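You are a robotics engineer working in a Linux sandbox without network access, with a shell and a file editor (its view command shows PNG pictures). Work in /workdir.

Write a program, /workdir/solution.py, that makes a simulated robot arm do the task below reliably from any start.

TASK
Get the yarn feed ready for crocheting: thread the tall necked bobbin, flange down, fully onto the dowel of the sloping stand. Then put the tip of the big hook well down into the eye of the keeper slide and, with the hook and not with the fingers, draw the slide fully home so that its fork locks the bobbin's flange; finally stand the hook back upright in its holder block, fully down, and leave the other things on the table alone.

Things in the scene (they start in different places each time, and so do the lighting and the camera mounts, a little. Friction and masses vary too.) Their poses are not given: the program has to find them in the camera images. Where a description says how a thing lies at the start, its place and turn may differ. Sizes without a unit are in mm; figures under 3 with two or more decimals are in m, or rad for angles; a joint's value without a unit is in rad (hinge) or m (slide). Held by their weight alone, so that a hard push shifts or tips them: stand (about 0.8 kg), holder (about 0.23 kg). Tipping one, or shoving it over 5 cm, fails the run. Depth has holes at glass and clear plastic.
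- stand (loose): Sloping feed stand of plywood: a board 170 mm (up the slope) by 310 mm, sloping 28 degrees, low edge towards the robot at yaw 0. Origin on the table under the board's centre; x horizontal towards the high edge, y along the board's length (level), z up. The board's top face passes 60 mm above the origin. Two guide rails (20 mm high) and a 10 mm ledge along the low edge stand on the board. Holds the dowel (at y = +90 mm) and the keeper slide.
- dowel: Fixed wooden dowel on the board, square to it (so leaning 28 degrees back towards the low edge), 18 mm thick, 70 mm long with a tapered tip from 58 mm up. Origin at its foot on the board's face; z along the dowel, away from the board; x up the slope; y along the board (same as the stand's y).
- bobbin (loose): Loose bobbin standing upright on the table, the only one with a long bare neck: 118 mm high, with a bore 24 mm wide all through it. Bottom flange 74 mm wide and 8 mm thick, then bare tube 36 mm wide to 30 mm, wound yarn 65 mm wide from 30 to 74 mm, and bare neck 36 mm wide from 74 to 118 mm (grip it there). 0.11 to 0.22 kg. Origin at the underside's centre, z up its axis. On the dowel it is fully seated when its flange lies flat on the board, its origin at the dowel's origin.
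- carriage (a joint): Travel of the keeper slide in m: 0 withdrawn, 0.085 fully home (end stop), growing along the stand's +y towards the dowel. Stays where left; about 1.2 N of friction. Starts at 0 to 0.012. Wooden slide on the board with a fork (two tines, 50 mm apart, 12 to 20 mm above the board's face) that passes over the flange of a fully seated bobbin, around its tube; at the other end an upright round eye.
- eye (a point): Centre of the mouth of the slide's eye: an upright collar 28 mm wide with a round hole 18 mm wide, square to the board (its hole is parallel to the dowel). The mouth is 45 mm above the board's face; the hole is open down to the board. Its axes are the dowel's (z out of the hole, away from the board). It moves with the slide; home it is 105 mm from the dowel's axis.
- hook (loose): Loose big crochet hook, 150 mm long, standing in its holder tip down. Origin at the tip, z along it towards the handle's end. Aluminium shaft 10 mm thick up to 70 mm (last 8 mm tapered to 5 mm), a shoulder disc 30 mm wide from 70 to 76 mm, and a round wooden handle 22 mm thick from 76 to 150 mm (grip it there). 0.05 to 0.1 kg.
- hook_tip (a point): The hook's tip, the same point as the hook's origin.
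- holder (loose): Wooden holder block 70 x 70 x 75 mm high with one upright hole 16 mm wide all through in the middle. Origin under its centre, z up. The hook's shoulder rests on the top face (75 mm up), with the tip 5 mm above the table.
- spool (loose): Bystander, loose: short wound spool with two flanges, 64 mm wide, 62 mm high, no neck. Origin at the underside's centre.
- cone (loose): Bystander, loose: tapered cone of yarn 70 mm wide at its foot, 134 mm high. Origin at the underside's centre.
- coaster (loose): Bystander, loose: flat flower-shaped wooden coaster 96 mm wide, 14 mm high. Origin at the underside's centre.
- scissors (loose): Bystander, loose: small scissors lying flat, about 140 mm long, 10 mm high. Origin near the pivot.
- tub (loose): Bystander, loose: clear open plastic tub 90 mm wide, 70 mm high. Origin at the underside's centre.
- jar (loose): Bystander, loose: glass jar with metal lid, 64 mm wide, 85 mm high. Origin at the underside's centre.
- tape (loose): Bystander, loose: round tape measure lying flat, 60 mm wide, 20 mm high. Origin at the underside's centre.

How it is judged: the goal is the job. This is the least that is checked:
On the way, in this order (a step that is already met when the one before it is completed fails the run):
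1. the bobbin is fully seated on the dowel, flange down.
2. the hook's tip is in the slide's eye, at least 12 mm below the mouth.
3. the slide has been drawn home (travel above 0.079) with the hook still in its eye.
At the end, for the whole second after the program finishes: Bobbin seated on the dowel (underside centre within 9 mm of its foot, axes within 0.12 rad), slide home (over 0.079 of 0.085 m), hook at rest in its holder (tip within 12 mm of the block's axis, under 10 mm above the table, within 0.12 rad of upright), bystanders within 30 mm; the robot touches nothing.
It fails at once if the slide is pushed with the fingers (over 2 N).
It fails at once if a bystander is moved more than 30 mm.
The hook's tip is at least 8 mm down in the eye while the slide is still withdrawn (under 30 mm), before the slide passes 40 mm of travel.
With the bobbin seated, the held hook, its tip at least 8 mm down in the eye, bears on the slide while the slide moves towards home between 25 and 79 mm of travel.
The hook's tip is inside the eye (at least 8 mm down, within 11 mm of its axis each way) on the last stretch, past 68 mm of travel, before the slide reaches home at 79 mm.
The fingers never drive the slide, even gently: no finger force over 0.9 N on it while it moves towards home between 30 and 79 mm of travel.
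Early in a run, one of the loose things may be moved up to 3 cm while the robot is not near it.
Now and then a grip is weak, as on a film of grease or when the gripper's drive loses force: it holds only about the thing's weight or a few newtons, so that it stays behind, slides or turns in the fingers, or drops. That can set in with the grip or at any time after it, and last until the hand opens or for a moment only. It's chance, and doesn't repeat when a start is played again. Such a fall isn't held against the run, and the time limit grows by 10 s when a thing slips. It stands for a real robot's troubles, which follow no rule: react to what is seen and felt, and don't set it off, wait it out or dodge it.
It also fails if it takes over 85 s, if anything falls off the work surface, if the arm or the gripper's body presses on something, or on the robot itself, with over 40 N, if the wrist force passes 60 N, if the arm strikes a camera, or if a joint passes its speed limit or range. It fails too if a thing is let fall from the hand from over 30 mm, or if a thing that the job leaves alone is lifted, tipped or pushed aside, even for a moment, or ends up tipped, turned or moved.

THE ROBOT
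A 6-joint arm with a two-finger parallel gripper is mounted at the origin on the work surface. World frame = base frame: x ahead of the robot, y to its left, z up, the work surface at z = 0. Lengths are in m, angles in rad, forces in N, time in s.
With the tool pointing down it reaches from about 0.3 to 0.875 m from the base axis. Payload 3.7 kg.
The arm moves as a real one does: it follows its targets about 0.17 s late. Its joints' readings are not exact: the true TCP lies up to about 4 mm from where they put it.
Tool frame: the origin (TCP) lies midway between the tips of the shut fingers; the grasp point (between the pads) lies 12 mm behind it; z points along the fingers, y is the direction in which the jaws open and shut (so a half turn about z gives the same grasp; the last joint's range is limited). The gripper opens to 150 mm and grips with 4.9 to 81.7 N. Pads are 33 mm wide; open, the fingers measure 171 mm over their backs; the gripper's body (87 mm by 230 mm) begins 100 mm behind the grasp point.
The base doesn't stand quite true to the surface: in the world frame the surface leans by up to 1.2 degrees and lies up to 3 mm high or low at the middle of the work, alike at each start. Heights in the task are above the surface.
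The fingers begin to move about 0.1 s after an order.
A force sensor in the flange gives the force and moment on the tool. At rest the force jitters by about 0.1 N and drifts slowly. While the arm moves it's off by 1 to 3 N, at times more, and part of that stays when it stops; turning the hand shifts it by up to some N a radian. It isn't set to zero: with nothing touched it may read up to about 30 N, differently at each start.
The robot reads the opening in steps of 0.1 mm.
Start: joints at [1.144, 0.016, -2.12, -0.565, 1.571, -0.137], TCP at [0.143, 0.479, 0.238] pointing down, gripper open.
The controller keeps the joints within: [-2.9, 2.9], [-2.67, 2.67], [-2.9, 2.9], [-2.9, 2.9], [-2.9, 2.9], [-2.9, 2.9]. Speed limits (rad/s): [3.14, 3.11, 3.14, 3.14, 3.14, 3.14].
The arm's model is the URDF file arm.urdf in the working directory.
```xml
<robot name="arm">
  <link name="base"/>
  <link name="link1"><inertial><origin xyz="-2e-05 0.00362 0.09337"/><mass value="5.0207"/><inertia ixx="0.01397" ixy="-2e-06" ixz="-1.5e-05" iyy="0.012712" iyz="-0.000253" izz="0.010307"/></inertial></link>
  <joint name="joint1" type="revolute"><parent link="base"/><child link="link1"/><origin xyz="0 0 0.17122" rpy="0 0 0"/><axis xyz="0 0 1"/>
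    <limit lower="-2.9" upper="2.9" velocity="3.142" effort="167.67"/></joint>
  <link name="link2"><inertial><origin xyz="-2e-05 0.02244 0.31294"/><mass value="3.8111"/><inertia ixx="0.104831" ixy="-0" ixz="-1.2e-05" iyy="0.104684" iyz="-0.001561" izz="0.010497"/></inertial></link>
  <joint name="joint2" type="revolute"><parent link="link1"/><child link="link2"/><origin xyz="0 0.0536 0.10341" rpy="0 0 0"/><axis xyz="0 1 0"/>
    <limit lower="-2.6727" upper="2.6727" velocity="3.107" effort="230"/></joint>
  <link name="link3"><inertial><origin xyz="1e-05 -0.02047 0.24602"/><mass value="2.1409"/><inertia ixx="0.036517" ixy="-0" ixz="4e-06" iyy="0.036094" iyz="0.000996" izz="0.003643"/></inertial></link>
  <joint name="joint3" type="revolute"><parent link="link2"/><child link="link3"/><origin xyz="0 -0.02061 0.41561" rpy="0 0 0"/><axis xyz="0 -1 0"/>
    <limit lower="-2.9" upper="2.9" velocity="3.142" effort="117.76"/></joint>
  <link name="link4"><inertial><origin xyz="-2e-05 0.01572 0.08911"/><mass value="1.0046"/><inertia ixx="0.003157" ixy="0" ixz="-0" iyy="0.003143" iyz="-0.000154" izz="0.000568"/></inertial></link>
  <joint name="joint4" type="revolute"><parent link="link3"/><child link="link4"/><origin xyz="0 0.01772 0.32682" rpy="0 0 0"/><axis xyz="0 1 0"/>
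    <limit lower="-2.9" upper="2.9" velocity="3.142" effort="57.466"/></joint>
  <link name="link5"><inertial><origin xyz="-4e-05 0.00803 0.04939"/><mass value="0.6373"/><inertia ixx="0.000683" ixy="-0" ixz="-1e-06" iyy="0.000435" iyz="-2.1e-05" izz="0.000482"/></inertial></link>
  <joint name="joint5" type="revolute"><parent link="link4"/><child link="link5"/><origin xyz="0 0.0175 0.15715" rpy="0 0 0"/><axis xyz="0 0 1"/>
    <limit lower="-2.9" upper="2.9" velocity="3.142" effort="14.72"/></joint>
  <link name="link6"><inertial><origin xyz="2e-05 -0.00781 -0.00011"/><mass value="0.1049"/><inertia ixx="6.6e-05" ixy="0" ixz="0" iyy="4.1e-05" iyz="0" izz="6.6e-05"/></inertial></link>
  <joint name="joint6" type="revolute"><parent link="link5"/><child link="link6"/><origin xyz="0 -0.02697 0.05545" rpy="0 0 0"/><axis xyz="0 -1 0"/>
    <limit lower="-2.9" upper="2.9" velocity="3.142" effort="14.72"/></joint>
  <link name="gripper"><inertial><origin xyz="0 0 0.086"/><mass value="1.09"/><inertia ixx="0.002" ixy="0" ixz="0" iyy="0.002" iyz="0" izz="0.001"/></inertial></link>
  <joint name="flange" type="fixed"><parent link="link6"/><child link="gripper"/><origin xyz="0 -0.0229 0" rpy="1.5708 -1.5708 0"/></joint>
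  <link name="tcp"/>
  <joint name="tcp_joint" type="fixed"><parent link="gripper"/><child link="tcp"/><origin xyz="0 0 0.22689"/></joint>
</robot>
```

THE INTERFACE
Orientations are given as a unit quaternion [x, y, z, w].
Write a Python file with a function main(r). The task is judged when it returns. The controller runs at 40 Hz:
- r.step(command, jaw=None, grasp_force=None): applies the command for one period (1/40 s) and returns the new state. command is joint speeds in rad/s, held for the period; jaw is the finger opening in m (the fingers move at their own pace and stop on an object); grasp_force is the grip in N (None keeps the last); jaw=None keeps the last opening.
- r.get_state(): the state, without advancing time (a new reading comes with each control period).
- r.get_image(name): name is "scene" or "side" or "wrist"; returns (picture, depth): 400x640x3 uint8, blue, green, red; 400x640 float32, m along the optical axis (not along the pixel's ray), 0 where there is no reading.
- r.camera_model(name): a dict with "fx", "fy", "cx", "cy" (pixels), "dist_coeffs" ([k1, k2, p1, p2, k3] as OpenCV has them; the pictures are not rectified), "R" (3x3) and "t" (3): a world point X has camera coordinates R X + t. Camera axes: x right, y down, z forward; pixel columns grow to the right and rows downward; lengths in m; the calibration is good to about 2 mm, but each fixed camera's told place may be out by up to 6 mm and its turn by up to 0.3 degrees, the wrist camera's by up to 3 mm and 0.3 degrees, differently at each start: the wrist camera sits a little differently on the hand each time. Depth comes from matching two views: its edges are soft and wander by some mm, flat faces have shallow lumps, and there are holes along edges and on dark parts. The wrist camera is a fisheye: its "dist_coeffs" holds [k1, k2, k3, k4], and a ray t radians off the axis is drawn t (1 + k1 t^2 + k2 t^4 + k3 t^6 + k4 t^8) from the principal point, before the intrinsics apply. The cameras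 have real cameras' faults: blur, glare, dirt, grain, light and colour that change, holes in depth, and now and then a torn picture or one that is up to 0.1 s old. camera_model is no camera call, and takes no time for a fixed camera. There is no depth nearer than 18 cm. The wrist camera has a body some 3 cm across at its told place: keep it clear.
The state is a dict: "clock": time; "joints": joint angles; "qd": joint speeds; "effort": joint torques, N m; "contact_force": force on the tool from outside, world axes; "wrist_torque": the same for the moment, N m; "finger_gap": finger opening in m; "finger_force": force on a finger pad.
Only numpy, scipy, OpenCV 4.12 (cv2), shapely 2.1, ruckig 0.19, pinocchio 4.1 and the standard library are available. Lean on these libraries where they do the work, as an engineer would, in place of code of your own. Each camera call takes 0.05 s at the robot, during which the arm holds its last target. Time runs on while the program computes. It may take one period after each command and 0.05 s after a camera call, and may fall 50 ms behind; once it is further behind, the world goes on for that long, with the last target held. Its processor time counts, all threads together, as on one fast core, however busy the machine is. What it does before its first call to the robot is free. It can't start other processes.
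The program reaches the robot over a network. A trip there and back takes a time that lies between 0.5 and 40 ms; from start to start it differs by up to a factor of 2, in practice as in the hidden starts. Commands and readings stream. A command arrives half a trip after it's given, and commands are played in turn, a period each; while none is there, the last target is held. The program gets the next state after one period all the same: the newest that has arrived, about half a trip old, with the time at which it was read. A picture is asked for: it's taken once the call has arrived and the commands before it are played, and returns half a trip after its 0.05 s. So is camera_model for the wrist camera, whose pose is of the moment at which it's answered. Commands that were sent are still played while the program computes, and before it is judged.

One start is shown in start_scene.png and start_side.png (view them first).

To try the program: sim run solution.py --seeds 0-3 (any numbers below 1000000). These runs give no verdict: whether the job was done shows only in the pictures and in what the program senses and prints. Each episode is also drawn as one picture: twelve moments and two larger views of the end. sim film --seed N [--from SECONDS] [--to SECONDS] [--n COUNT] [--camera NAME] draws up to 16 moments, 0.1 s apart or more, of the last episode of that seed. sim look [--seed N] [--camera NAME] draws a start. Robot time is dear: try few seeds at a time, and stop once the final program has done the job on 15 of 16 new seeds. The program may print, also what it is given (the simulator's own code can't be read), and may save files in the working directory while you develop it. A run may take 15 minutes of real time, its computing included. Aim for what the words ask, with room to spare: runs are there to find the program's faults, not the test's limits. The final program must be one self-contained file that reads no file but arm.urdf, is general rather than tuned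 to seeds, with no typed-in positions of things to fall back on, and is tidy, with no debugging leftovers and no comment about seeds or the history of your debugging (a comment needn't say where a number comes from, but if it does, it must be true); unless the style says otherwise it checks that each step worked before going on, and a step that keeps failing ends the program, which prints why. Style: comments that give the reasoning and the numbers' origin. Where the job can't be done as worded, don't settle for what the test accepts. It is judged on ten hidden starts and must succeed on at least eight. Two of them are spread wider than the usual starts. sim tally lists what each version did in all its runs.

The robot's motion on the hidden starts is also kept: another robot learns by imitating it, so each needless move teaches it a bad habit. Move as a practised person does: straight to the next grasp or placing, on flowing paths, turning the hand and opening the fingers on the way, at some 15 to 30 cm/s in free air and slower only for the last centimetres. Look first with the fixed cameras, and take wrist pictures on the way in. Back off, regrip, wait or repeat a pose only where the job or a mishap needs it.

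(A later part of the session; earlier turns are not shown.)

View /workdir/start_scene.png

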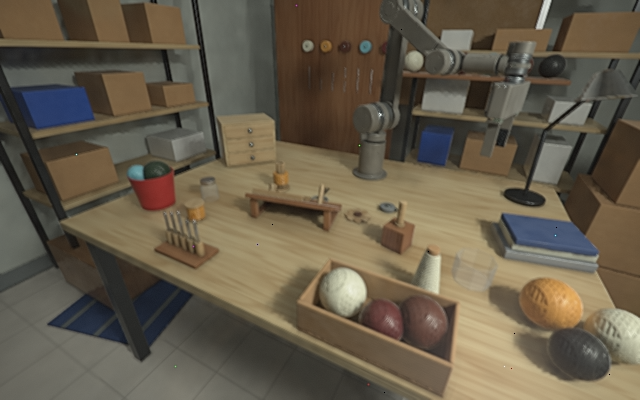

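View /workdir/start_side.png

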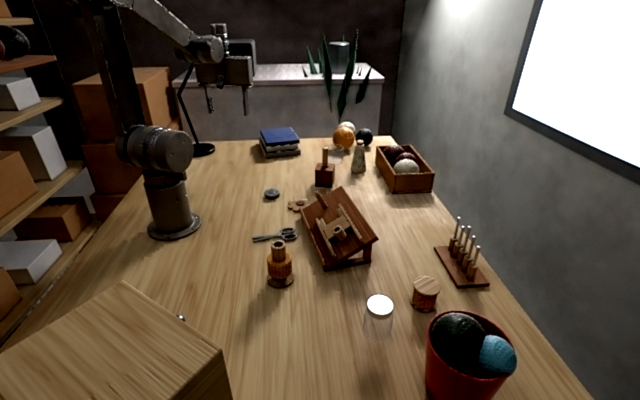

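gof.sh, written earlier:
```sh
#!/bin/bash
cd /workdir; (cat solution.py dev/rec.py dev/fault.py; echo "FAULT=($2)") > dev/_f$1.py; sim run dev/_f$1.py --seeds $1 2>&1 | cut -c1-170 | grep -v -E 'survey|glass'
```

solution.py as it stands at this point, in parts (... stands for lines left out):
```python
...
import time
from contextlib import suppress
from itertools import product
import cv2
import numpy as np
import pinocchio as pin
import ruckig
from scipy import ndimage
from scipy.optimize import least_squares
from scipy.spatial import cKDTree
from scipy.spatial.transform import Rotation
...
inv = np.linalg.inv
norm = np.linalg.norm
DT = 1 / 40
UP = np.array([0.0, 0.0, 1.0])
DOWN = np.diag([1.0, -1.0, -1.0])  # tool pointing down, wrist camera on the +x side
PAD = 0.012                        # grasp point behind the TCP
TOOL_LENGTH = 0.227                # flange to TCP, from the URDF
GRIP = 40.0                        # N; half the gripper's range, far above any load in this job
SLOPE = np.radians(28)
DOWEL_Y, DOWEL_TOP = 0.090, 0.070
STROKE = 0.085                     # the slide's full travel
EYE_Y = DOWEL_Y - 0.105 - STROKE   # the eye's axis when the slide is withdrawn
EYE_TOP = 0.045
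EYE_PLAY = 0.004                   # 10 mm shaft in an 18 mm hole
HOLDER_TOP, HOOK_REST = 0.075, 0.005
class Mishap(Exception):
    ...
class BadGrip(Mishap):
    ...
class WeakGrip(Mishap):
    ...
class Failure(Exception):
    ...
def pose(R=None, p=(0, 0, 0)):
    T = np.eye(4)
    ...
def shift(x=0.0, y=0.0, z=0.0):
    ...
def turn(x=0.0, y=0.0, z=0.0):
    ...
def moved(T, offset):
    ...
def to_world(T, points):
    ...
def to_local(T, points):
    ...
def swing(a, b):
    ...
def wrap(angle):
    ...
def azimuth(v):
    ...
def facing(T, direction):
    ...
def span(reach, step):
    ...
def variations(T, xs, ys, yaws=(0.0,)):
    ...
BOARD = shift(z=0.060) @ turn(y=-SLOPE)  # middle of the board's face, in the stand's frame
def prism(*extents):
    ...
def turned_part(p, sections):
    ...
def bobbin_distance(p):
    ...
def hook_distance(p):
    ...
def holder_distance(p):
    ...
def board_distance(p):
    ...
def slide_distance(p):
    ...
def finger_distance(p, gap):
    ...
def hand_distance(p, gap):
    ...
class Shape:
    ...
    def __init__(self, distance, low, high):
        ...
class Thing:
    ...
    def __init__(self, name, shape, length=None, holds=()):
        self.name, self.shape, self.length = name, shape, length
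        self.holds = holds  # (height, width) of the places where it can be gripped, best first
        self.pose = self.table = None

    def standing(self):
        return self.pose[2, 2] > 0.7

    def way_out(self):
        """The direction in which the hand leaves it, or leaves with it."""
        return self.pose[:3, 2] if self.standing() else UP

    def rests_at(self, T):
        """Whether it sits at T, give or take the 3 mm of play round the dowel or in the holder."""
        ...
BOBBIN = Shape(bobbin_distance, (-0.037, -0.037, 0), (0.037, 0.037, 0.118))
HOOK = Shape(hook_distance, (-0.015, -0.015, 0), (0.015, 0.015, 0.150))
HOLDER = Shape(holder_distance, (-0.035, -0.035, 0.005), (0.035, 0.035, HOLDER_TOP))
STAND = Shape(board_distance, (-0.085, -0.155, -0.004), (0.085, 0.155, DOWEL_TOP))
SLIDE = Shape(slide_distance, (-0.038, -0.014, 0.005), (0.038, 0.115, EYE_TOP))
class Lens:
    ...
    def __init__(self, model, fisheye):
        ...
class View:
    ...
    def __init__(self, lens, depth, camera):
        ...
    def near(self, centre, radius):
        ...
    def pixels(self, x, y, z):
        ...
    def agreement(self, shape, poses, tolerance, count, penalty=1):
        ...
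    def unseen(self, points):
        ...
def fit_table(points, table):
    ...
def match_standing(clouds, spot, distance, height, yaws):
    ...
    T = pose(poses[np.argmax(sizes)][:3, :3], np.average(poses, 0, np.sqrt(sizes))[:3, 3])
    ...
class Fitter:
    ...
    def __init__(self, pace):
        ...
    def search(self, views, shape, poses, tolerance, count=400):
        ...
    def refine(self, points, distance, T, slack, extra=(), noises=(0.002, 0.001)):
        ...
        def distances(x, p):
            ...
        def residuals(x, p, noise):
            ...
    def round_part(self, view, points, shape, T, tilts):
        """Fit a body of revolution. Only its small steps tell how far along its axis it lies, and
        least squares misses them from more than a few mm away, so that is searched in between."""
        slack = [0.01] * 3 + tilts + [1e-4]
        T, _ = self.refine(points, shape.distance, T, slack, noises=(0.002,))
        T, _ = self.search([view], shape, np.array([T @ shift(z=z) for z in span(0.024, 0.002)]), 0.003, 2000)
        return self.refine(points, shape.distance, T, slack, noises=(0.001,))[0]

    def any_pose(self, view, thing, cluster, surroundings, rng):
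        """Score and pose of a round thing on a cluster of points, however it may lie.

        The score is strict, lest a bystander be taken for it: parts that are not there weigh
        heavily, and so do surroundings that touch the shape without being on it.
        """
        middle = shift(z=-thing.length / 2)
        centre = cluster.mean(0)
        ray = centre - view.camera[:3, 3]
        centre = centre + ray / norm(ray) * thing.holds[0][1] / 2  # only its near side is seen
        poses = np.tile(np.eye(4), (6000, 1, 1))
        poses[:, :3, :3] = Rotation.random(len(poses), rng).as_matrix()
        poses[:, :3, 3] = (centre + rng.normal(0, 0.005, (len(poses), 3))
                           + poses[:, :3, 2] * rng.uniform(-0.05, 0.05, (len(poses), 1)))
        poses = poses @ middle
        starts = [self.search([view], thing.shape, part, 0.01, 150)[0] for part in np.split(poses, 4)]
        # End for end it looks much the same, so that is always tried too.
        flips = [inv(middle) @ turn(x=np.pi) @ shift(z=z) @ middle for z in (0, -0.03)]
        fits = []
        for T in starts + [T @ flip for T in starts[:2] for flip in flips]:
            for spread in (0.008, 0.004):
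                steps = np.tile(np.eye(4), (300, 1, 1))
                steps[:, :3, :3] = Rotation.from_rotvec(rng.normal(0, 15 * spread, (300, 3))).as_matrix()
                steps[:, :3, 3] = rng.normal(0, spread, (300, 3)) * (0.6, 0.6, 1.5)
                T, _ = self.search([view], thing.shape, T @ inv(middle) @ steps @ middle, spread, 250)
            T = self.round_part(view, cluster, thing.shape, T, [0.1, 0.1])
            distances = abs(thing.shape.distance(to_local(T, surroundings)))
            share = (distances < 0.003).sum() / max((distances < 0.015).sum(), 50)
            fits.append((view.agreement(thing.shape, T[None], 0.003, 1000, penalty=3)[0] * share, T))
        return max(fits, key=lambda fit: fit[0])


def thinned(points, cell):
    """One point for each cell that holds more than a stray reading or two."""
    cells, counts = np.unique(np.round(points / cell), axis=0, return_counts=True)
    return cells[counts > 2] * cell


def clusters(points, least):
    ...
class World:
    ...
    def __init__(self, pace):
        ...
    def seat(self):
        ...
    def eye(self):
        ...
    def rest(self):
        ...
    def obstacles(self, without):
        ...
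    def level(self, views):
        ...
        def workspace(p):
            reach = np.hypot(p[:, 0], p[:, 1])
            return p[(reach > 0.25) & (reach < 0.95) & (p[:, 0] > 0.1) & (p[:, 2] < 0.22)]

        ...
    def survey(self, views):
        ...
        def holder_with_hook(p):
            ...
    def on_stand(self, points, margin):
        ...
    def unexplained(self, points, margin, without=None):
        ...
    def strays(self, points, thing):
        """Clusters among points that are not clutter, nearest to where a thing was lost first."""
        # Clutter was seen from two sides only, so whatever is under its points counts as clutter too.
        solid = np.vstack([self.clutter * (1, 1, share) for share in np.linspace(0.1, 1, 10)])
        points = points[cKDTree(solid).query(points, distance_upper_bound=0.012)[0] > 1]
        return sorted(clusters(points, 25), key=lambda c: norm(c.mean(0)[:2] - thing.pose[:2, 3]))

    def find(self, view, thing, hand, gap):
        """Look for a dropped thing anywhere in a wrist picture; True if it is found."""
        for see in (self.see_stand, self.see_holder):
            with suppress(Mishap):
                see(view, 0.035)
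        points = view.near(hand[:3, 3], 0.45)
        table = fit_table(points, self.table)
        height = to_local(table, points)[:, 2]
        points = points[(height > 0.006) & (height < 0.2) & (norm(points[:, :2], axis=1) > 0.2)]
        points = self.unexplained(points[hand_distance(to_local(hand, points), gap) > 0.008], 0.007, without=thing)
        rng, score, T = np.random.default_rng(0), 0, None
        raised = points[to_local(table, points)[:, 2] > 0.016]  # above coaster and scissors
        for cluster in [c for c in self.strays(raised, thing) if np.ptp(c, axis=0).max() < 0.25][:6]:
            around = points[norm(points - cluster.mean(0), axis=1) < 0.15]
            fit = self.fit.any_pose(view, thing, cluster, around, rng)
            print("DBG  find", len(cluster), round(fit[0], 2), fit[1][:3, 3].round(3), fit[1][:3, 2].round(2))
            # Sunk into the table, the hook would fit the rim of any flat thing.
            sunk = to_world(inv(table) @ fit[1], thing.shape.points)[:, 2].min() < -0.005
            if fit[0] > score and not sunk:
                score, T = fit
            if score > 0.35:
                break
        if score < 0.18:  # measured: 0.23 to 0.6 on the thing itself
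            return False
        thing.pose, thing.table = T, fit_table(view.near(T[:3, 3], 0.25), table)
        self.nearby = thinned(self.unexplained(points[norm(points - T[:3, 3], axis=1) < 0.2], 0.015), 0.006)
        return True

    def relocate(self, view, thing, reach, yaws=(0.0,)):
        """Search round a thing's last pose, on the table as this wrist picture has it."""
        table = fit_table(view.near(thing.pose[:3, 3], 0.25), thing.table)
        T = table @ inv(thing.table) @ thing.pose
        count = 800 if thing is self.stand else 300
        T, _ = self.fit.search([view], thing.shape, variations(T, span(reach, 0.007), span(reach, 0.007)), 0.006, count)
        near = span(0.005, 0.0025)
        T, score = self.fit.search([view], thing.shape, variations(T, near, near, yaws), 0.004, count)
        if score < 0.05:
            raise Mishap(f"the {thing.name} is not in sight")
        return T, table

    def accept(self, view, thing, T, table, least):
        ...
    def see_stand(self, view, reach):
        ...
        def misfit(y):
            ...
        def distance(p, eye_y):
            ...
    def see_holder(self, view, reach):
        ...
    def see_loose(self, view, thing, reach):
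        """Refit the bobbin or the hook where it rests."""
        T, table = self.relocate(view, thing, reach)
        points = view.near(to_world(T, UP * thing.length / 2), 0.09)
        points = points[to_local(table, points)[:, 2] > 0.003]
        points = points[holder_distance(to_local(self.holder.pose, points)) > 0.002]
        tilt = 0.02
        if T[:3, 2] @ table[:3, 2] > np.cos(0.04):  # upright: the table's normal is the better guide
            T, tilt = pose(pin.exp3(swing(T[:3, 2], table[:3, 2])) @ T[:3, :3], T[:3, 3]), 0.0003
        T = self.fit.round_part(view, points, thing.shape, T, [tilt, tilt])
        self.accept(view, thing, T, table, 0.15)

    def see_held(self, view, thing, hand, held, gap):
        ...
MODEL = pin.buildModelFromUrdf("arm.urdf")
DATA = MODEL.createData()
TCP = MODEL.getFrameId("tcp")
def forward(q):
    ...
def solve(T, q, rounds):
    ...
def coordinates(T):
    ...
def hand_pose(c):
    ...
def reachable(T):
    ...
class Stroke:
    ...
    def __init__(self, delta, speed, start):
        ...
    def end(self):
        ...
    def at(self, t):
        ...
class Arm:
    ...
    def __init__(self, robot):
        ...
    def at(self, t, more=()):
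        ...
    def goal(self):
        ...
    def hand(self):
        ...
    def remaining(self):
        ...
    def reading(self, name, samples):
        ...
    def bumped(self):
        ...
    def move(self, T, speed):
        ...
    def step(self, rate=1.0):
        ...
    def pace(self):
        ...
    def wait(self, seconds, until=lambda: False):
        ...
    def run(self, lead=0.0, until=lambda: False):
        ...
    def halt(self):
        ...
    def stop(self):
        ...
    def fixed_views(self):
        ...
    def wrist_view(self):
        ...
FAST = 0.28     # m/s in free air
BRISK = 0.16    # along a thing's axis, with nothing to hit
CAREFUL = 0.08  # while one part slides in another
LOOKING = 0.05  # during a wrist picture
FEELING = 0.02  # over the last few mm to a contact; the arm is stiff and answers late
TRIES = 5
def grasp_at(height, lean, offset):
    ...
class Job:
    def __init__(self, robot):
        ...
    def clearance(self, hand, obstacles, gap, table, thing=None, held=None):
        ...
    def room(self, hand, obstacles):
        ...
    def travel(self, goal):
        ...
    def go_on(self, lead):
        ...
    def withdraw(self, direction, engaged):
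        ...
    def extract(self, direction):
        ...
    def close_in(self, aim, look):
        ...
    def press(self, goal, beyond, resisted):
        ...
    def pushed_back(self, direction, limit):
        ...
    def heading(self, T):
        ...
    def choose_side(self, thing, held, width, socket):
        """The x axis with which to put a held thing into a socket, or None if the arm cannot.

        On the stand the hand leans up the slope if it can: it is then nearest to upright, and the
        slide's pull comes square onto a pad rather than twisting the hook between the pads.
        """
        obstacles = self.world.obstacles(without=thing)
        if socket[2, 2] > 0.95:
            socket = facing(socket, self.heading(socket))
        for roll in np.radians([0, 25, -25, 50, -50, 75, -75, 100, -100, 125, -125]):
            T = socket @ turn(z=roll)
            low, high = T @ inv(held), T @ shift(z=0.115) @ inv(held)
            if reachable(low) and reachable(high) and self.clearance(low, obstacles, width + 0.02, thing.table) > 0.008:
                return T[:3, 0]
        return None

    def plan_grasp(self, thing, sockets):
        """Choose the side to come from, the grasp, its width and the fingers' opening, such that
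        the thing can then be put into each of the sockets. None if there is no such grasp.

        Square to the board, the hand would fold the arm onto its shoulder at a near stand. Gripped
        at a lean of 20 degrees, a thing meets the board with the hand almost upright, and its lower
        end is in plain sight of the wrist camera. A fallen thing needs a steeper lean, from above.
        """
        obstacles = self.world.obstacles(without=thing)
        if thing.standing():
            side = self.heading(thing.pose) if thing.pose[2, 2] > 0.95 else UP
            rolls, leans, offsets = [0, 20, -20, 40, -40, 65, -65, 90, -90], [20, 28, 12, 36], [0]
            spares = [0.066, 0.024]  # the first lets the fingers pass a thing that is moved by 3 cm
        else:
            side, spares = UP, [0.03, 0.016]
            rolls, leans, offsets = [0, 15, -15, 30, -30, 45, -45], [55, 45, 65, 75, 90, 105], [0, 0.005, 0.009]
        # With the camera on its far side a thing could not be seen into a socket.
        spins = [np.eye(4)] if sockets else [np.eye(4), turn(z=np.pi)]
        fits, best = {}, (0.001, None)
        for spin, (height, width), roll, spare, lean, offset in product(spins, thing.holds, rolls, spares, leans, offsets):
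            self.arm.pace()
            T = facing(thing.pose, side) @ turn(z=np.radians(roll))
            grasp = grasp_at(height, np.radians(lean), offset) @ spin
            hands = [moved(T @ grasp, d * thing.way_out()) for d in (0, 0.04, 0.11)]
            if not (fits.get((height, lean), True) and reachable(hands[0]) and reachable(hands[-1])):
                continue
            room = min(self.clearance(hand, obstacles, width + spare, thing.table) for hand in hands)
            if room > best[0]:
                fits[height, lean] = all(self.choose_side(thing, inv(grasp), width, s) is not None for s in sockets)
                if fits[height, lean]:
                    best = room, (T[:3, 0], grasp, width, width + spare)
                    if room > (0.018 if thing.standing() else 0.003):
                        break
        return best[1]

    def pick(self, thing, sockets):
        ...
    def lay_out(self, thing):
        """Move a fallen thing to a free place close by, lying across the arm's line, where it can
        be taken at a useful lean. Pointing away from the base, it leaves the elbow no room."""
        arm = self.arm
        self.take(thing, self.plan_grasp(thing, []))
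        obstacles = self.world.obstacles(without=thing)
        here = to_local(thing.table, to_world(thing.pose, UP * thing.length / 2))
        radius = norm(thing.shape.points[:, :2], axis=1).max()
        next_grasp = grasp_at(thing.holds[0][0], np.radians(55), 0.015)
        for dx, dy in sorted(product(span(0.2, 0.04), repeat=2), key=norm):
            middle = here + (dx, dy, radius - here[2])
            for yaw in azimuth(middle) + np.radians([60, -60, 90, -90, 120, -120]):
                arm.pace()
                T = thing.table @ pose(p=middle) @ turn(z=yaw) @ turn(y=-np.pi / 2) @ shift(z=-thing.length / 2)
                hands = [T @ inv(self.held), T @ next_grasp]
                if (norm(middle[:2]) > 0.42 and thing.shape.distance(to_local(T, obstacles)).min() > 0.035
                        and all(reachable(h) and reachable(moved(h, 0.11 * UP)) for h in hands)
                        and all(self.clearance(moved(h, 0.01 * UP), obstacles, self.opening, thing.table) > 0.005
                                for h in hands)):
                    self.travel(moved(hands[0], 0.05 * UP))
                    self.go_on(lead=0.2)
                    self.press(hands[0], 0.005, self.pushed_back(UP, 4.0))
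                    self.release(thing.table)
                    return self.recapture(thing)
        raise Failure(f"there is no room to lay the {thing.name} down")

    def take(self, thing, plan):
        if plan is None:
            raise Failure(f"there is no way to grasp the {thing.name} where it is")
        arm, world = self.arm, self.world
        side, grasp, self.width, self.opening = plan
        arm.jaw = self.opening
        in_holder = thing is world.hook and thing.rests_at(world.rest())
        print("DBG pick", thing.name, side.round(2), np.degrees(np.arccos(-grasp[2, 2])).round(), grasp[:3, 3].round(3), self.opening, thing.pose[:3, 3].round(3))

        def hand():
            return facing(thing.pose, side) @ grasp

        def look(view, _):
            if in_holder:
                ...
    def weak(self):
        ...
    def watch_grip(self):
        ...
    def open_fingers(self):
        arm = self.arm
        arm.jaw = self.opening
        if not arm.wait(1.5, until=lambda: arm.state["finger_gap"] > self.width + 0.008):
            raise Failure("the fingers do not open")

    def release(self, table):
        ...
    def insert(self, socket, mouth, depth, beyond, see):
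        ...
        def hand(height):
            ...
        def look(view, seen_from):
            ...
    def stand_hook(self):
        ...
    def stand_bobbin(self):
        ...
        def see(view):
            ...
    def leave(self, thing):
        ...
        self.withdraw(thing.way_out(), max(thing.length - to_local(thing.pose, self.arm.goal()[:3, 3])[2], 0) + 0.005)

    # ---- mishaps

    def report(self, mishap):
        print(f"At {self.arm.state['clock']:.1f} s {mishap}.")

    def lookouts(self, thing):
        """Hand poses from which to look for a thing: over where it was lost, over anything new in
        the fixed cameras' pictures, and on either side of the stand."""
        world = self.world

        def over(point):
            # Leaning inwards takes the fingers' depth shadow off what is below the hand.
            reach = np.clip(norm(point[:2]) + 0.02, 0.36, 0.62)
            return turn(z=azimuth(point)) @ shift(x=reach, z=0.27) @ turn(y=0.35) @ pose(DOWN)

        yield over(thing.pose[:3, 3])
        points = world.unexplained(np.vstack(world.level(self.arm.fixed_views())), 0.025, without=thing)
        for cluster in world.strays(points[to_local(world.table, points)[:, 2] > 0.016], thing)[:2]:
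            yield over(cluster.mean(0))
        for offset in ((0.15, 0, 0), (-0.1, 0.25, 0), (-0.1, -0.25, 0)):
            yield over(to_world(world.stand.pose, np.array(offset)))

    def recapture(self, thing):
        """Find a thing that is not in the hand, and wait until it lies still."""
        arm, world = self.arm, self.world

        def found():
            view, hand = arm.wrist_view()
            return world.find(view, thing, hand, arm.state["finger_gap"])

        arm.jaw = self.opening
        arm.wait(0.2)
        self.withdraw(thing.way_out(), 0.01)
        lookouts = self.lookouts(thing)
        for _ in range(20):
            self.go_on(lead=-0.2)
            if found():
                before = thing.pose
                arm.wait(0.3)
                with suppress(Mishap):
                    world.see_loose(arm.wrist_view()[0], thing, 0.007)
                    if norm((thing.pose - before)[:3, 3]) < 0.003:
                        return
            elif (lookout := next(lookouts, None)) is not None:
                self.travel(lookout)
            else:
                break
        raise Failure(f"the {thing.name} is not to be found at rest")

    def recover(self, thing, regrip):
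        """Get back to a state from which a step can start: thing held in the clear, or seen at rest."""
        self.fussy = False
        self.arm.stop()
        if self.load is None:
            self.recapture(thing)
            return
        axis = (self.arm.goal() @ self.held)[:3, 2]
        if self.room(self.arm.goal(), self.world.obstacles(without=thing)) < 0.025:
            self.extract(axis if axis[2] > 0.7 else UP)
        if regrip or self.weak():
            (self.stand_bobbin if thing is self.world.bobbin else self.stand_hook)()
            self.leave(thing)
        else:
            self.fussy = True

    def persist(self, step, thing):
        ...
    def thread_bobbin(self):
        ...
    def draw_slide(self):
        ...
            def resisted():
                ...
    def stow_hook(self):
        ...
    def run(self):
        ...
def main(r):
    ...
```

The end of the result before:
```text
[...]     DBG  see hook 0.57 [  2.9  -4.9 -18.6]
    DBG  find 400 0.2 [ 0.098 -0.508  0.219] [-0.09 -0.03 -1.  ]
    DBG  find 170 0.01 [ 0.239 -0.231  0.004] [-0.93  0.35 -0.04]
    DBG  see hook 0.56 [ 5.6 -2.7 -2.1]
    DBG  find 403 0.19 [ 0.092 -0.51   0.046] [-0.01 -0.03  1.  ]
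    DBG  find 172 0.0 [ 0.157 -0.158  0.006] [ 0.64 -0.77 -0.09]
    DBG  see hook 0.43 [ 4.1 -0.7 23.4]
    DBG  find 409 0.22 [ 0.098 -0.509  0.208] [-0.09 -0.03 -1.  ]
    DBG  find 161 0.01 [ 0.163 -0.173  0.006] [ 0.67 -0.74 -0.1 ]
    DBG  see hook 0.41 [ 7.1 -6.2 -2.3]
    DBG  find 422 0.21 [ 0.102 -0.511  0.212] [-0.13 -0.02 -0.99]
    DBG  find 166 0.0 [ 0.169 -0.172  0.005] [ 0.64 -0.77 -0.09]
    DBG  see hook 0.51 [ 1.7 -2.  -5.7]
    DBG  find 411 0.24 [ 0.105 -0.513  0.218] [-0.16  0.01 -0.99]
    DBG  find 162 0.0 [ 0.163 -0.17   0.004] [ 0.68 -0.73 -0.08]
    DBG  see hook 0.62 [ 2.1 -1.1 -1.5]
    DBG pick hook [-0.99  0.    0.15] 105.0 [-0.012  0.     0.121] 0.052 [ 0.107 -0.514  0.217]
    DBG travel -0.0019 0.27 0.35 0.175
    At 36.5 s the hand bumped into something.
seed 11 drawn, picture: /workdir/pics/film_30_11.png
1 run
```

```bash
cd /workdir; python3 - <<'E'
s=open('solution.py').read()
def rep(a,b):
    global s
    assert s.count(a)>=1,a
    s=s.replace(a,b)
def between(a,b,new):
    global s
    i=s.index(a);j=s.index(b,i);s=s[:i]+new+s[j:]
between("    def any_pose(","def thinned(",'''    def any_pose(self, view, thing, table, cluster, surroundings):
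        """Score and pose of a round thing on a cluster of points, however it may lie.

        The score is strict, lest a bystander be taken for it: parts that are not there weigh
        heavily, and so do surroundings that touch the shape without being on it.
        """
        rng, middle = np.random.default_rng(0), shift(z=-thing.length / 2)

        def best(poses, tolerance):
            # Sunk into the table, any shape would find a surface to agree with.
            poses = poses[thing.lowest(inv(table) @ poses) > -0.003]
            return self.search([view], thing.shape, poses, tolerance, 200)[0] if len(poses) else None

        def scatter(rotations, positions):
            poses = np.tile(np.eye(4), (len(positions), 1, 1))
            poses[:, :3, :3], poses[:, :3, 3] = rotations.as_matrix(), positions
            return poses

        # Random poses round the cluster's near side: some any way up, some lying on the table.
        starts, n = [], 1500
        for lying in (False, False, True, True):
            flat = Rotation.from_euler("yz", np.c_[rng.normal(np.pi / 2, 0.06, n), rng.uniform(0, 2 * np.pi, n)])
            poses = scatter(flat if lying else Rotation.random(n, rng),
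                            to_local(table, cluster[rng.integers(len(cluster), size=n)]) + rng.normal(0, 0.006, (n, 3)))
            poses[:, :3, 3] += poses[:, :3, 2] * rng.uniform(-0.04, 0.04, (n, 1)) - UP * thing.holds[0][1] / 2
            poses = poses @ middle
            poses[:, 2, 3] -= lying * thing.lowest(poses)
            starts.append(best(table @ poses, 0.008))

        fits = [(0.0, thing.pose)]
        for start in (T for T in starts if T is not None):
            for T in (start, start @ inv(middle) @ turn(x=np.pi) @ middle):  # end for end it looks much the same
                for spread in (0.008, 0.004):
                    steps = scatter(Rotation.from_rotvec(rng.normal(0, 15 * spread, (300, 3))),
                                    rng.normal(0, spread, (300, 3)) * (0.6, 0.6, 2.5))
                    T = T if (better := best(T @ inv(middle) @ steps @ middle, spread)) is None else better
                T = self.round_part(view, surroundings, thing.shape, T, [0.1, 0.1])
                distances = abs(thing.shape.distance(to_local(T, surroundings)))
                share = (distances < 0.003).sum() / max((distances < 0.015).sum(), 50)
                if thing.lowest(inv(table) @ T) > -0.005:
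                    fits.append((view.agreement(thing.shape, T[None], 0.003, 1000, penalty=3)[0] * share, T))
        return max(fits, key=lambda fit: fit[0])


''')
rep('''    def way_out(self):''','''    def lowest(self, poses):
        """The height of its lowest point in each of some poses."""
        return (poses[..., 2, :3] @ self.shape.points[:300].T).min(-1) + poses[..., 2, 3]

    def way_out(self):''')
between("        rng, score, T = np.random","        thing.pose, thing.table = T, fit_table(",'''        raised = points[to_local(table, points)[:, 2] > 0.016]  # above coaster and scissors
        score, T = 0, None
        for cluster in [c for c in self.strays(raised, thing) if np.ptp(c, axis=0).max() < 0.25][:4]:
            fit = self.fit.any_pose(view, thing, table, cluster, points[norm(points - cluster.mean(0), axis=1) < 0.15])
            print("DBG  find", len(cluster), cluster.mean(0).round(2), round(fit[0], 2), fit[1][:3, 3].round(3), fit[1][:3, 2].round(2), self.supported(thing, fit[1], table))
            if fit[0] > score and self.supported(thing, fit[1], table):
                score, T = fit
            if score > 0.3:
                break
        if score < 0.18:  # measured: 0.23 to 0.6 on the thing itself
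            return False
''')
rep('''    def find(self''','''    def supported(self, thing, T, table):
        """Whether a thing could rest so: on or in the stand or the holder, or else on the table,
        where only the bobbin can stand."""
        points = to_world(T, thing.shape.points[:300])
        if self.on_stand(points, 0.005).any() or holder_distance(to_local(self.holder.pose, points)).min() < 0.005:
            return True
        return thing.lowest(inv(table) @ T) < 0.016 and (abs(T[2, 2]) < 0.4 or thing is self.bobbin)

    def find(self''')
rep("points = points[(height > 0.006) & (height < 0.2) & (norm(points[:, :2], axis=1) > 0.2)]","reach = norm(points[:, :2], axis=1)\n        points = points[(height > 0.006) & (height < 0.2) & (reach > 0.2) & (reach < 0.82) & (points[:, 0] > 0.15)]")
rep("(p[:, 0] > 0.1) & (p[:, 2] < 0.22)","(p[:, 0] > 0) & (p[:, 2] < 0.22)")
rep('''                    return self.recapture(thing)
''','''                    return self.withdraw(UP, 0.03)
''')
rep("T, table = self.relocate(view, thing, reach)\n","T, table = self.relocate(view, thing, reach, [0.0] if thing.standing() else span(0.15, 0.05))\n")
open('solution.py','w').write(s)
E
cat > dev/t9.py <<'E'
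import sys; sys.path.insert(0,'.')
from solution import *
import pickle,glob,io,contextlib,copy
np.set_printoptions(precision=3,suppress=True,linewidth=220,legacy='1.25')
for f,name,i0 in [a.split(':') for a in sys.argv[1:]]:
    d=pickle.load(open(f,'rb'));log=d['log'];print(f)
    L={n:Lens(d['models'][n],n=='wrist') for n in('scene','side','wrist')}
    mount=inv(forward(log[0][2]['joints']))@L['wrist'].pose
    w=World(lambda:0);ps=[p for p in d['pics'] if p[0]=='wrist'];th=getattr(w,name)
    with contextlib.redirect_stdout(io.StringIO()):
        w.survey([View(L[p[0]],p[1][1],L[p[0]].pose) for p in d['pics'][:2]])
        if name=='hook':
            w.see_stand(View(L['wrist'],ps[2][1][1],forward(ps[2][2]['joints'])@mount),.042);w.bobbin.pose=w.seat()@shift(x=-.002)
    for p in ps[int(i0):int(i0)+6]:
        H=forward(p[2]['joints']);v=View(L['wrist'],p[1][1],H@mount);th.pose=H;o=io.StringIO();t=time.process_time()
        with contextlib.redirect_stdout(o): ok=w.find(v,th,H,p[2]['finger_gap'])
        print(' t%.1f'%p[2]['clock'],ok,round(time.process_time()-t,2));print(*[l+'\n' for l in o.getvalue().split('\n') if 'find' in l],end='')
E
ls -t data/run_* | head -8; OMP_NUM_THREADS=1 python3 dev/t9.py data/run_2157419943.pkl:hook:6 data/run_2157421325.pkl:hook:8 data/run_2155684110.pkl:hook:8 data/run_2154502403.pkl:bobbin:2
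```

```text
data/run_2157421325.pkl
data/run_2157422239.pkl
data/run_2157419943.pkl
data/run_2155684110.pkl
data/run_2155682941.pkl
data/run_2155681813.pkl
data/run_2155683995.pkl
data/run_2154502403.pkl
data/run_2157419943.pkl
 t16.2 True 0.38
DBG  find 98 [ 0.38 -0.18  0.02] 0.25 [ 0.463 -0.275  0.022] [-0.66  0.75 -0.05] True
 DBG  find 119 [ 0.68 -0.38  0.09] 0.01 [ 0.745 -0.504  0.025] [-0.56  0.83 -0.06] True
 t17.8 False 0.38
DBG  find 109 [ 0.42 -0.22  0.03] 0.09 [ 0.31  -0.12   0.009] [ 0.74 -0.66  0.08] True
 DBG  find 70 [ 0.69 -0.38  0.09] 0.0 [ 0.557 -0.142  0.271] [-0.33  0.08 -0.94] False
 t20.1 True 0.23
DBG  find 214 [ 0.41 -0.21  0.03] 0.33 [ 0.467 -0.268  0.019] [-0.69  0.72 -0.02] True
 t23.1 False 0.06
 t27.0 False 0.2
DBG  find 41 [ 0.43 -0.23  0.03] 0.06 [ 0.288 -0.162  0.035] [ 0.92 -0.39 -0.1 ] True
 t29.2 False 0.37
DBG  find 32 [0.39 0.22 0.02] 0.0 [0.46  0.202 0.27 ] [-0.31 -0.14 -0.94] False
 DBG  find 62 [ 0.41 -0.2   0.03] 0.12 [ 0.469 -0.272  0.021] [-0.69  0.72 -0.03] True
data/run_2157421325.pkl
 t24.2 True 0.63
DBG  find 35 [0.67 0.35 0.05] 0.0 [0.547 0.275 0.34 ] [-0.22 -0.09 -0.97] False
 DBG  find 89 [0.45 0.15 0.02] 0.08 [0.319 0.15  0.018] [ 1.    0.03 -0.02] True
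 DBG  find 235 [ 0.64 -0.05  0.09] 0.0 [ 0.627 -0.072  0.055] [-0.41 -0.88 -0.23] True
 DBG  find 49 [0.28 0.58 0.07] 0.23 [0.279 0.533 0.031] [ 0.97  0.24 -0.08] True
 t26.6 False 0.37
DBG  find 140 [0.45 0.15 0.03] 0.16 [0.534 0.145 0.019] [-1.    0.08 -0.03] True
 DBG  find 37 [0.67 0.34 0.06] 0.0 [0.591 0.188 0.272] [-0.32 -0.1  -0.94] False
 t28.5 True 0.24
DBG  find 216 [0.45 0.15 0.02] 0.38 [0.533 0.145 0.019] [-0.99  0.1  -0.03] True
 t31.5 False 0.08
 t32.9 False 0.24
DBG  find 27 [0.5  0.15 0.02] 0.04 [0.526 0.145 0.019] [-1.    0.08 -0.04] True
 t35.8 True 0.39
DBG  find 145 [0.45 0.15 0.02] 0.29 [0.532 0.145 0.02 ] [-1.    0.08 -0.04] True
 DBG  find 41 [0.67 0.34 0.06] 0.0 [0.58  0.176 0.272] [-0.33 -0.1  -0.94] False
data/run_2155684110.pkl
 t24.2 True 0.61
DBG  find 33 [0.67 0.34 0.06] 0.0 [0.547 0.282 0.34 ] [-0.23 -0.1  -0.97] False
 DBG  find 86 [0.45 0.15 0.02] 0.15 [0.523 0.135 0.018] [-0.99  0.16 -0.02] True
 DBG  find 223 [ 0.64 -0.06  0.09] 0.0 [ 0.716 -0.078  0.091] [-0.46  0.86 -0.21] True
 DBG  find 68 [0.28 0.58 0.08] 0.26 [0.429 0.568 0.028] [-0.98 -0.21 -0.04] True
 t26.6 True 0.35
DBG  find 131 [0.45 0.15 0.03] 0.21 [0.525 0.136 0.019] [-0.99  0.16 -0.03] True
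 DBG  find 46 [0.67 0.34 0.06] 0.0 [0.589 0.195 0.242] [-0.32 -0.11 -0.94] False
 t29.0 True 0.23
DBG  find 230 [0.45 0.15 0.02] 0.37 [0.523 0.137 0.019] [-0.99  0.15 -0.03] True
 t31.9 True 0.68
DBG  find 162 [0.28 0.62 0.08] 0.2 [0.285 0.537 0.03 ] [ 0.97  0.24 -0.09] True
 DBG  find 66 [0.67 0.34 0.04] 0.15 [0.761 0.232 0.048] [-0.62  0.78  0.01] False
 DBG  find 38 [0.48 0.15 0.02] 0.0 [0.515 0.136 0.018] [-0.98  0.2  -0.02] True
 DBG  find 35 [0.26 0.73 0.08] 0.22 [0.365 0.629 0.073] [-0.66  0.75 -0.05] False
 t36.1 False 0.08
 t39.2 True 0.35
DBG  find 141 [0.45 0.15 0.02] 0.25 [0.523 0.135 0.018] [-0.99  0.17 -0.02] True
 DBG  find 47 [0.67 0.35 0.06] 0.0 [0.58  0.177 0.242] [-0.33 -0.1  -0.94] False
data/run_2154502403.pkl
 t6.9 False 0.32
DBG  find 649 [0.6  0.21 0.04] 0.17 [0.553 0.242 0.029] [ 0.8  -0.6  -0.09] True
 DBG  find 52 [0.68 0.34 0.05] 0.0 [0.507 0.112 0.274] [ 0.12 -0.04 -0.99] False
 t7.5 False 0.32
DBG  find 658 [0.6  0.21 0.04] 0.14 [0.554 0.241 0.029] [ 0.8  -0.59 -0.08] True
 DBG  find 47 [0.68 0.34 0.05] 0.0 [0.507 0.112 0.275] [ 0.12 -0.04 -0.99] False
 t10.6 True 0.18
DBG  find 1267 [0.58 0.22 0.05] 0.36 [0.553 0.24  0.03 ] [ 0.81 -0.58 -0.11] True
 t11.3 True 0.18
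DBG  find 2268 [0.59 0.22 0.05] 0.41 [0.553 0.24  0.027] [ 0.81 -0.58 -0.1 ] True
 t15.0 False 0.19
DBG  find 986 [0.58 0.1  0.17] 0.44 [0.569 0.102 0.149] [-0.44  0.1   0.89] False
 t17.0 True 0.26
DBG  find 2464 [0.61 0.09 0.1 ] 0.43 [0.614 0.092 0.054] [-0.45  0.1   0.89] True
```

```bash
cd /workdir; python3 - <<'E'
s=open('solution.py').read()
def rep(a,b):
    global s
    assert s.count(a)>=1,a
    s=s.replace(a,b)
def between(a,b,new):
    global s
    i=s.index(a);j=s.index(b,i);s=s[:i]+new+s[j:]
between("        # Clutter was seen from two sides only","        return sorted(clusters",'''        # Clutter was seen from two sides only, so the taller kind is given a margin for its far side.
        tall = self.clutter[to_local(self.table, self.clutter)[:, 2] > 0.04]
        points = points[cKDTree(tall[:, :2]).query(points[:, :2], distance_upper_bound=0.025)[0] > 1]
        points = points[cKDTree(self.clutter).query(points, distance_upper_bound=0.012)[0] > 1]
''')
rep('''"""Look for a dropped thing anywhere in a wrist picture; True if it is found."""''','''"""Look for a dropped thing anywhere in a wrist picture.

        Returns whether it was found and, if not, the places that deserve a closer look.
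        """''')
between("        score, T = 0, None\n        for cluster","    def relocate(",'''        doubtful = []
        for cluster in [c for c in self.strays(raised, thing) if np.ptp(c, axis=0).max() < 0.25][:4]:
            centre = cluster.mean(0)
            around = points[norm(points - centre, axis=1) < 0.2]
            score, T = self.fit.any_pose(view, thing, table, cluster, around)
            print("DBG  find", len(cluster), centre.round(2), round(score, 2), T[:3, 3].round(3), T[:3, 2].round(2))
            # Measured: 0.33 to 0.6 on the thing itself from close by, and up to 0.26 on other things.
            if score > 0.3 and self.supported(thing, T, table):
                thing.pose, thing.table = T, fit_table(view.near(centre, 0.25), table)
                self.nearby = thinned(self.unexplained(around, 0.015), 0.006)
                return True, []
            if score > 0.05 or len(cluster) > 80:
                doubtful.append(centre)
        return False, doubtful

''')
between("    def lookouts(","    def recover(",'''    def look_over(self, point, lowest):
        """Set off for a pose over a point, as low as is allowed and safe. Leaning inwards takes
        the fingers' depth shadow off what is below the hand."""
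        obstacles = self.world.obstacles(without=None)
        reach = np.clip(norm(point[:2]) + 0.02, 0.36, 0.66)
        for z in np.arange(lowest, 0.31, 0.04):
            hand = turn(z=azimuth(point)) @ shift(x=reach, z=z) @ turn(y=0.35) @ pose(DOWN)
            if reachable(hand) and self.room(hand, obstacles) > 0.05:
                return self.travel(hand)

    def likely_places(self, thing):
        """Where it was lost, anything new in the fixed cameras' pictures, and round the stand."""
        world = self.world
        yield thing.pose[:3, 3]
        points = world.unexplained(np.vstack(world.level(self.arm.fixed_views())), 0.025, without=thing)
        for cluster in world.strays(points[to_local(world.table, points)[:, 2] > 0.016], thing)[:2]:
            yield cluster.mean(0)
        yield from to_world(world.stand.pose, np.array([(-0.15, 0.15, 0), (-0.15, -0.15, 0), (0.15, 0, 0)]))

    def recapture(self, thing):
        """Find a thing that is not in the hand, and wait until it lies still."""
        arm, world = self.arm, self.world
        arm.jaw = self.opening
        arm.wait(0.2)
        self.withdraw(thing.way_out(), 0.01)
        places, visited = self.likely_places(thing), []
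        for _ in range(16):
            self.go_on(lead=-0.2)
            view, hand = arm.wrist_view()
            found, doubtful = world.find(view, thing, hand, arm.state["finger_gap"])
            doubtful = [p for p in doubtful if all(norm(p - v) > 0.05 for v in visited)]
            if found:
                before = thing.pose
                arm.wait(0.2)
                with suppress(Mishap):
                    world.see_loose(arm.wrist_view()[0], thing, 0.007)
                    if norm((thing.pose - before)[:3, 3]) < 0.004:
                        return
            elif doubtful:
                visited.append(doubtful[0])
                self.look_over(doubtful[0], 0.14)
            elif (place := next(places, None)) is not None:
                self.look_over(place, 0.26)
            else:
                break
        raise Failure(f"the {thing.name} is not to be found at rest")

''')
rep('''        self.withdraw(thing.way_out(), 0.01)
        places''','''        self.withdraw(thing.way_out(), 0.01)
        places''')
rep("obstacles = self.world.obstacles(without=None)","obstacles = self.world.obstacles(without=thing)")
rep("def look_over(self, point, lowest):","def look_over(self, thing, point, lowest):")
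rep("self.look_over(doubtful[0], 0.14)","self.look_over(thing, doubtful[0], max(0.14, doubtful[0][2] + 0.1))")
rep("self.look_over(place, 0.26)","self.look_over(thing, place, 0.26)")
rep('''        arm.jaw = self.opening
        arm.wait(0.2)
        self.withdraw''','''        arm.jaw = self.opening
        arm.wait(0.2)
        self.withdraw''')
open('solution.py','w').write(s)
E
dev/gof.sh 8 2,1.7,0.4 > o1.txt & dev/gof.sh 12 2,2.5,0.4 > o2.txt & dev/gof.sh 11 2,2.3,0.4 > o3.txt & dev/gof.sh 13 1,0.9,0.4 > o4.txt;  wait; for i in 1 2 3 4; do head -4 o$i.txt; sed -n '/  At /,$p' o$i.txt | grep -v 'see stand\|  travel\|see holder'; done
```

```text
seed 8: ran (40.39 s, 1.0 s of it while the program computed)
  peaks (forces smoothed over 0.04 s; joint_speed as a share of its limit): {'wrist_N': 12.58, 'joint_speed': 0.55}
  printed:
    file data/run_2159082298.pkl
    At 14.9 s the grip on the hook has gone weak.
    At 15.1 s the hook slipped out of the fingers.
    DBG  find 80 [ 0.35 -0.2   0.03] 0.14 [ 0.237 -0.17   0.017] [ 0.97 -0.26  0.  ]
    DBG travel 0.0011 0.269 0.14 0.14
    DBG  find 392 [ 0.37 -0.2   0.03] 0.46 [ 0.448 -0.227  0.022] [-0.95  0.3  -0.04]
    DBG  see hook 0.6 [0.2 0.  0. ]
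    DBG pick hook [-0.04  0.01  1.  ] 105.0 [-0.003  0.     0.121] 0.052 [ 0.448 -0.227  0.022]
    DBG travel 0.0366 0.14 0.095 0.095
    DBG  see hook 0.73 [ 0.4 -0.1 -0.1]
    DBG correction [ 0.4 -0.   0.   0.6  1.1 -0.8] 0.42 t 19.7333
    DBG  see hook 0.69 [-0.3  0.1  0. ]
    DBG grip 0.0212 40.2 t 20.8333
    DBG travel 0.001 0.055 0.055 0.066
    DBG press short 0.1 True t 24.3583
    DBG pick hook [0.02 0.01 1.  ] 55.0 [-0.001  0.     0.111] 0.052 [ 0.314 -0.245  0.021]
    DBG travel 0.001 0.076 0.076 0.098
    DBG  see hook 0.56 [1.1 0.2 1.8]
    DBG correction [  1.3  -0.7  -3.4 -20.3  43.   -7.7] 0.4 t 26.4417
    DBG  see hook 0.73 [-0.1 -1.3  1. ]
    DBG grip 0.0213 40.1 t 27.5667
    DBG travel 0.001 0.055 0.055 0.239
    DBG  held hook 0.53 [-0.2  0.2 -1.3] [-0.1  0.5]
    DBG correction [-1.  -2.8  1.8  4.2 -1.9  4.4] 0.35 t 30.7167
    DBG press short 1.1 False t 31.6667
    DBG press short -3.0 True t 33.3167
    DBG  held hook 0.5 [ 0.6 -0.6  0. ] [-0.3  0.2]
    DBG travel 0.001 0.235 0.235 0.237
    DBG  held hook 0.52 [-0.3  0.8 -0.1] [ 0.3 -0.3]
    DBG correction [ 1.2 -0.3  0.9  6.  -7.3  0.7] 0.4 t 36.0417
    DBG press short -0.6 True t 37.8167
    DBG  see hook 0.59 [-0.3 -0.6  0.8]
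    DBG stowed [[5.2, -2.5, 1000.0], [-1.4, 0.1, 0.3]]
    Done: bobbin seated, slide home, hook back in its holder.
seed 8 drawn, picture: /workdir/pics/film_35_8.png
1 run
seed 12: ran (48.08 s, 0.88 s of it while the program computed)
  peaks (forces smoothed over 0.04 s; joint_speed as a share of its limit): {'wrist_N': 15.11, 'joint_speed': 0.7}
  printed:
    file data/run_2159083689.pkl
    At 17.5 s the grip on the hook has gone weak.
    At 17.6 s the hook slipped out of the fingers.
    DBG  find 182 [ 0.49 -0.12  0.02] 0.32 [ 0.567 -0.102  0.018] [-0.96 -0.26 -0.02]
    DBG  see hook 0.46 [0.7 0.1 0.4]
    DBG pick hook [-0.02 -0.01  1.  ] 75.0 [-0.003  0.     0.133] 0.038 [ 0.568 -0.101  0.019]
    DBG travel 0.0347 0.269 0.093 0.093
    DBG  see hook 0.58 [-0.8  0.6  1.1]
    DBG correction [-0.8  0.8  0.2  1.4 -6.3 -1. ] 0.4 t 21.1
    DBG  see hook 0.69 [1.3 0.6 0.4]
    DBG grip 0.021 40.1 t 22.125
    DBG travel 0.001 0.053 0.128 0.256
    DBG  held hook 0.6 [-2.   0.1 -1.6] [0.6 0.2]
    DBG  held hook 0.61 [ 0.1  0.  -0.4] [-0.1  0.1]
    DBG  held hook 0.57 [-0.1  0.3  0.1] [ 0. -0.]
    DBG  held hook 0.65 [ 0.1 -0.4  0.2] [-0.  0.]
    At 25.9 s the stand is not seen where it should be.
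    DBG travel 0.001 0.261 0.255 0.255
    DBG  held hook 0.6 [0.4 0.  0.3] [-0.1  0. ]
    DBG correction [ 0.8 -1.2 -1.6  2.3 -1.5  5.7] 0.4 t 28.975
    DBG press short 0.3 True t 30.675
    DBG pick hook [ 0.95  0.3  -0.01] 20.0 [-0.004  0.     0.107] 0.088 [0.425 0.403 0.004]
    DBG travel 0.0036 0.189 0.189 0.201
    DBG  see hook 0.62 [-0.8  0.2 -0.2]
    DBG correction [-1.2  0.6  0.9 -2.9 10.6  0.1] 0.4 t 33.1
    DBG  see hook 0.63 [ 0.9 -0.2  0.4]
    DBG grip 0.021400000000000002 40.4 t 34.4333
    DBG travel 0.001 0.222 0.222 0.232
    DBG  held hook 0.53 [-0.3  0.2 -0.2] [0.3 0.3]
    DBG correction [-0.2 -0.9  0.4  3.5 -4.   1.7] 0.35 t 38.0583
    DBG press short 1.0 False t 39.0083
    DBG press short -0.7 True t 40.6583
    DBG  held hook 0.55 [-0.4  0.   0.1] [0.2 0.1]
    DBG travel 0.001 0.227 0.227 0.227
    DBG  held hook 0.55 [ 0.5 -0.1  0. ] [-0.2 -0.1]
    DBG correction [-0.3  0.1 -0.3 -1.   1.5 -0.1] 0.4 t 43.7833
    DBG press short 0.5 True t 45.4833
    DBG  see hook 0.63 [-0.2  0.8  5.7]
    DBG stowed [[2.8, -10.1, 999.9], [0.9, 0.1, -0.1]]
    Done: bobbin seated, slide home, hook back in its holder.
seed 12 drawn, picture: /workdir/pics/film_33_12.png
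1 run
seed 11: ran (24.84 s, 0.25 s of it while the program computed)
  peaks (forces smoothed over 0.04 s; joint_speed as a share of its limit): {'wrist_N': 16.77, 'joint_speed': 0.29}
  printed:
    file data/run_2159082890.pkl
seed 13: ran (42.08 s, 1.51 s of it while the program computed)
  peaks (forces smoothed over 0.04 s; joint_speed as a share of its limit): {'wrist_N': 12.83, 'joint_speed': 0.52}
  printed:
    file data/run_2159084838.pkl
    At 5.1 s the grip on the bobbin has gone weak.
    At 5.4 s the bobbin slipped out of the fingers.
    DBG  find 652 [0.64 0.19 0.05] 0.02 [0.587 0.213 0.032] [ 0.93 -0.36 -0.07]
    DBG travel 0.0005 0.274 0.264 0.189
    DBG  find 1224 [0.64 0.2  0.05] 0.52 [0.589 0.214 0.035] [ 0.93 -0.35 -0.09]
    DBG  see bobbin 0.53 [-0.1 -0.5 -0.1]
    DBG pick bobbin [0.24 0.44 0.86] 90.0 [-0.003  0.     0.052] 0.081 [0.589 0.213 0.035]
    DBG travel 0.0036 0.189 0.108 0.108
    DBG  see bobbin 0.42 [ 0.5  3.4 -0. ]
    DBG correction [ 0.2  3.  -0.5  4.2 11.8 -6.3] 0.4 t 12.4417
    DBG  see bobbin 0.48 [ 0.4 -0.4  0.3]
    DBG grip 0.0618 40.0 t 13.4917
    DBG travel 0.001 0.117 0.083 0.083
    DBG press short 1.4 True t 16.6667
    DBG pick bobbin [0.   0.01 1.  ] 55.0 [-0.01   0.     0.093] 0.066 [0.569 0.335 0.037]
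    DBG travel 0.001 0.094 0.094 0.108
    DBG  see bobbin 0.56 [ 0.7 -1.  -1.8]
    DBG correction [ 1.2 -0.2 -8.  67.  -1.1  5.1] 0.4 t 18.625
    DBG  see bobbin 0.53 [ 0.5 -0.2  0.5]
    DBG correction [-0.1 -0.2  0.4  1.7 -4.7 -6.8] 0.4 t 19.4
    DBG  see bobbin 0.52 [0.4 0.2 0.3]
    DBG grip 0.0364 39.8 t 20.475
    DBG travel 0.001 0.065 0.165 0.239
    DBG  held bobbin 0.48 [-1.3 -0.  -0.5] [ 0.4 -0.7]
    DBG correction [-0.7  1.9  0.4 -8.1 -3.3 -8.7] 0.35 t 23.3
    DBG press short 0.2 True t 24.95
    DBG  see bobbin 0.53 [-3.1  0.4 -2.1]
    DBG seated [[0.9, -3.2, 1000.0], [-2.9, 0.1, -0.2]]
    DBG pick hook [ 0.93 -0.37 -0.01] 20.0 [-0.004  0.     0.107] 0.088 [ 0.475 -0.358  0.01 ]
    DBG travel 0.001 0.191 0.216 0.207
    DBG  see hook 0.6 [-0.4  0.3 -0.2]
    DBG correction [ 2.7  2.1 -1.   0.6  2.8 -0.1] 0.4 t 28.425
    DBG  see hook 0.58 [ 0.1 -0.2  0.2]
    DBG grip 0.021400000000000002 40.4 t 29.75
    DBG travel 0.001 0.226 0.226 0.234
    DBG  held hook 0.52 [-0.3 -0.1 -0.5] [ 0.  -0.5]
    DBG correction [ -3.    1.6  -0.2 -11.8   2.9  -5.1] 0.35 t 32.35
    DBG press short 0.8 False t 33.3
    DBG press short -2.1 True t 35.05
    DBG  held hook 0.52 [ 0.3  0.6 -0.1] [-0.2 -0.3]
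    DBG travel 0.001 0.227 0.227 0.232
    DBG  held hook 0.51 [-0.4 -0.2 -0.1] [0.1 0.2]
    DBG correction [-0.1 -0.3 -0.   2.7 -4.3  0.7] 0.4 t 37.7583
    DBG press short -0.2 True t 39.4833
    DBG  see hook 0.61 [ 0.  -0.5  0.1]
    DBG stowed [[1.8, -4.6, 1000.0], [-1.0, -0.4, -0.3]]
    Done: bobbin seated, slide home, hook back in its holder.
seed 13 drawn, picture: /workdir/pics/film_34_13.png
1 run
```

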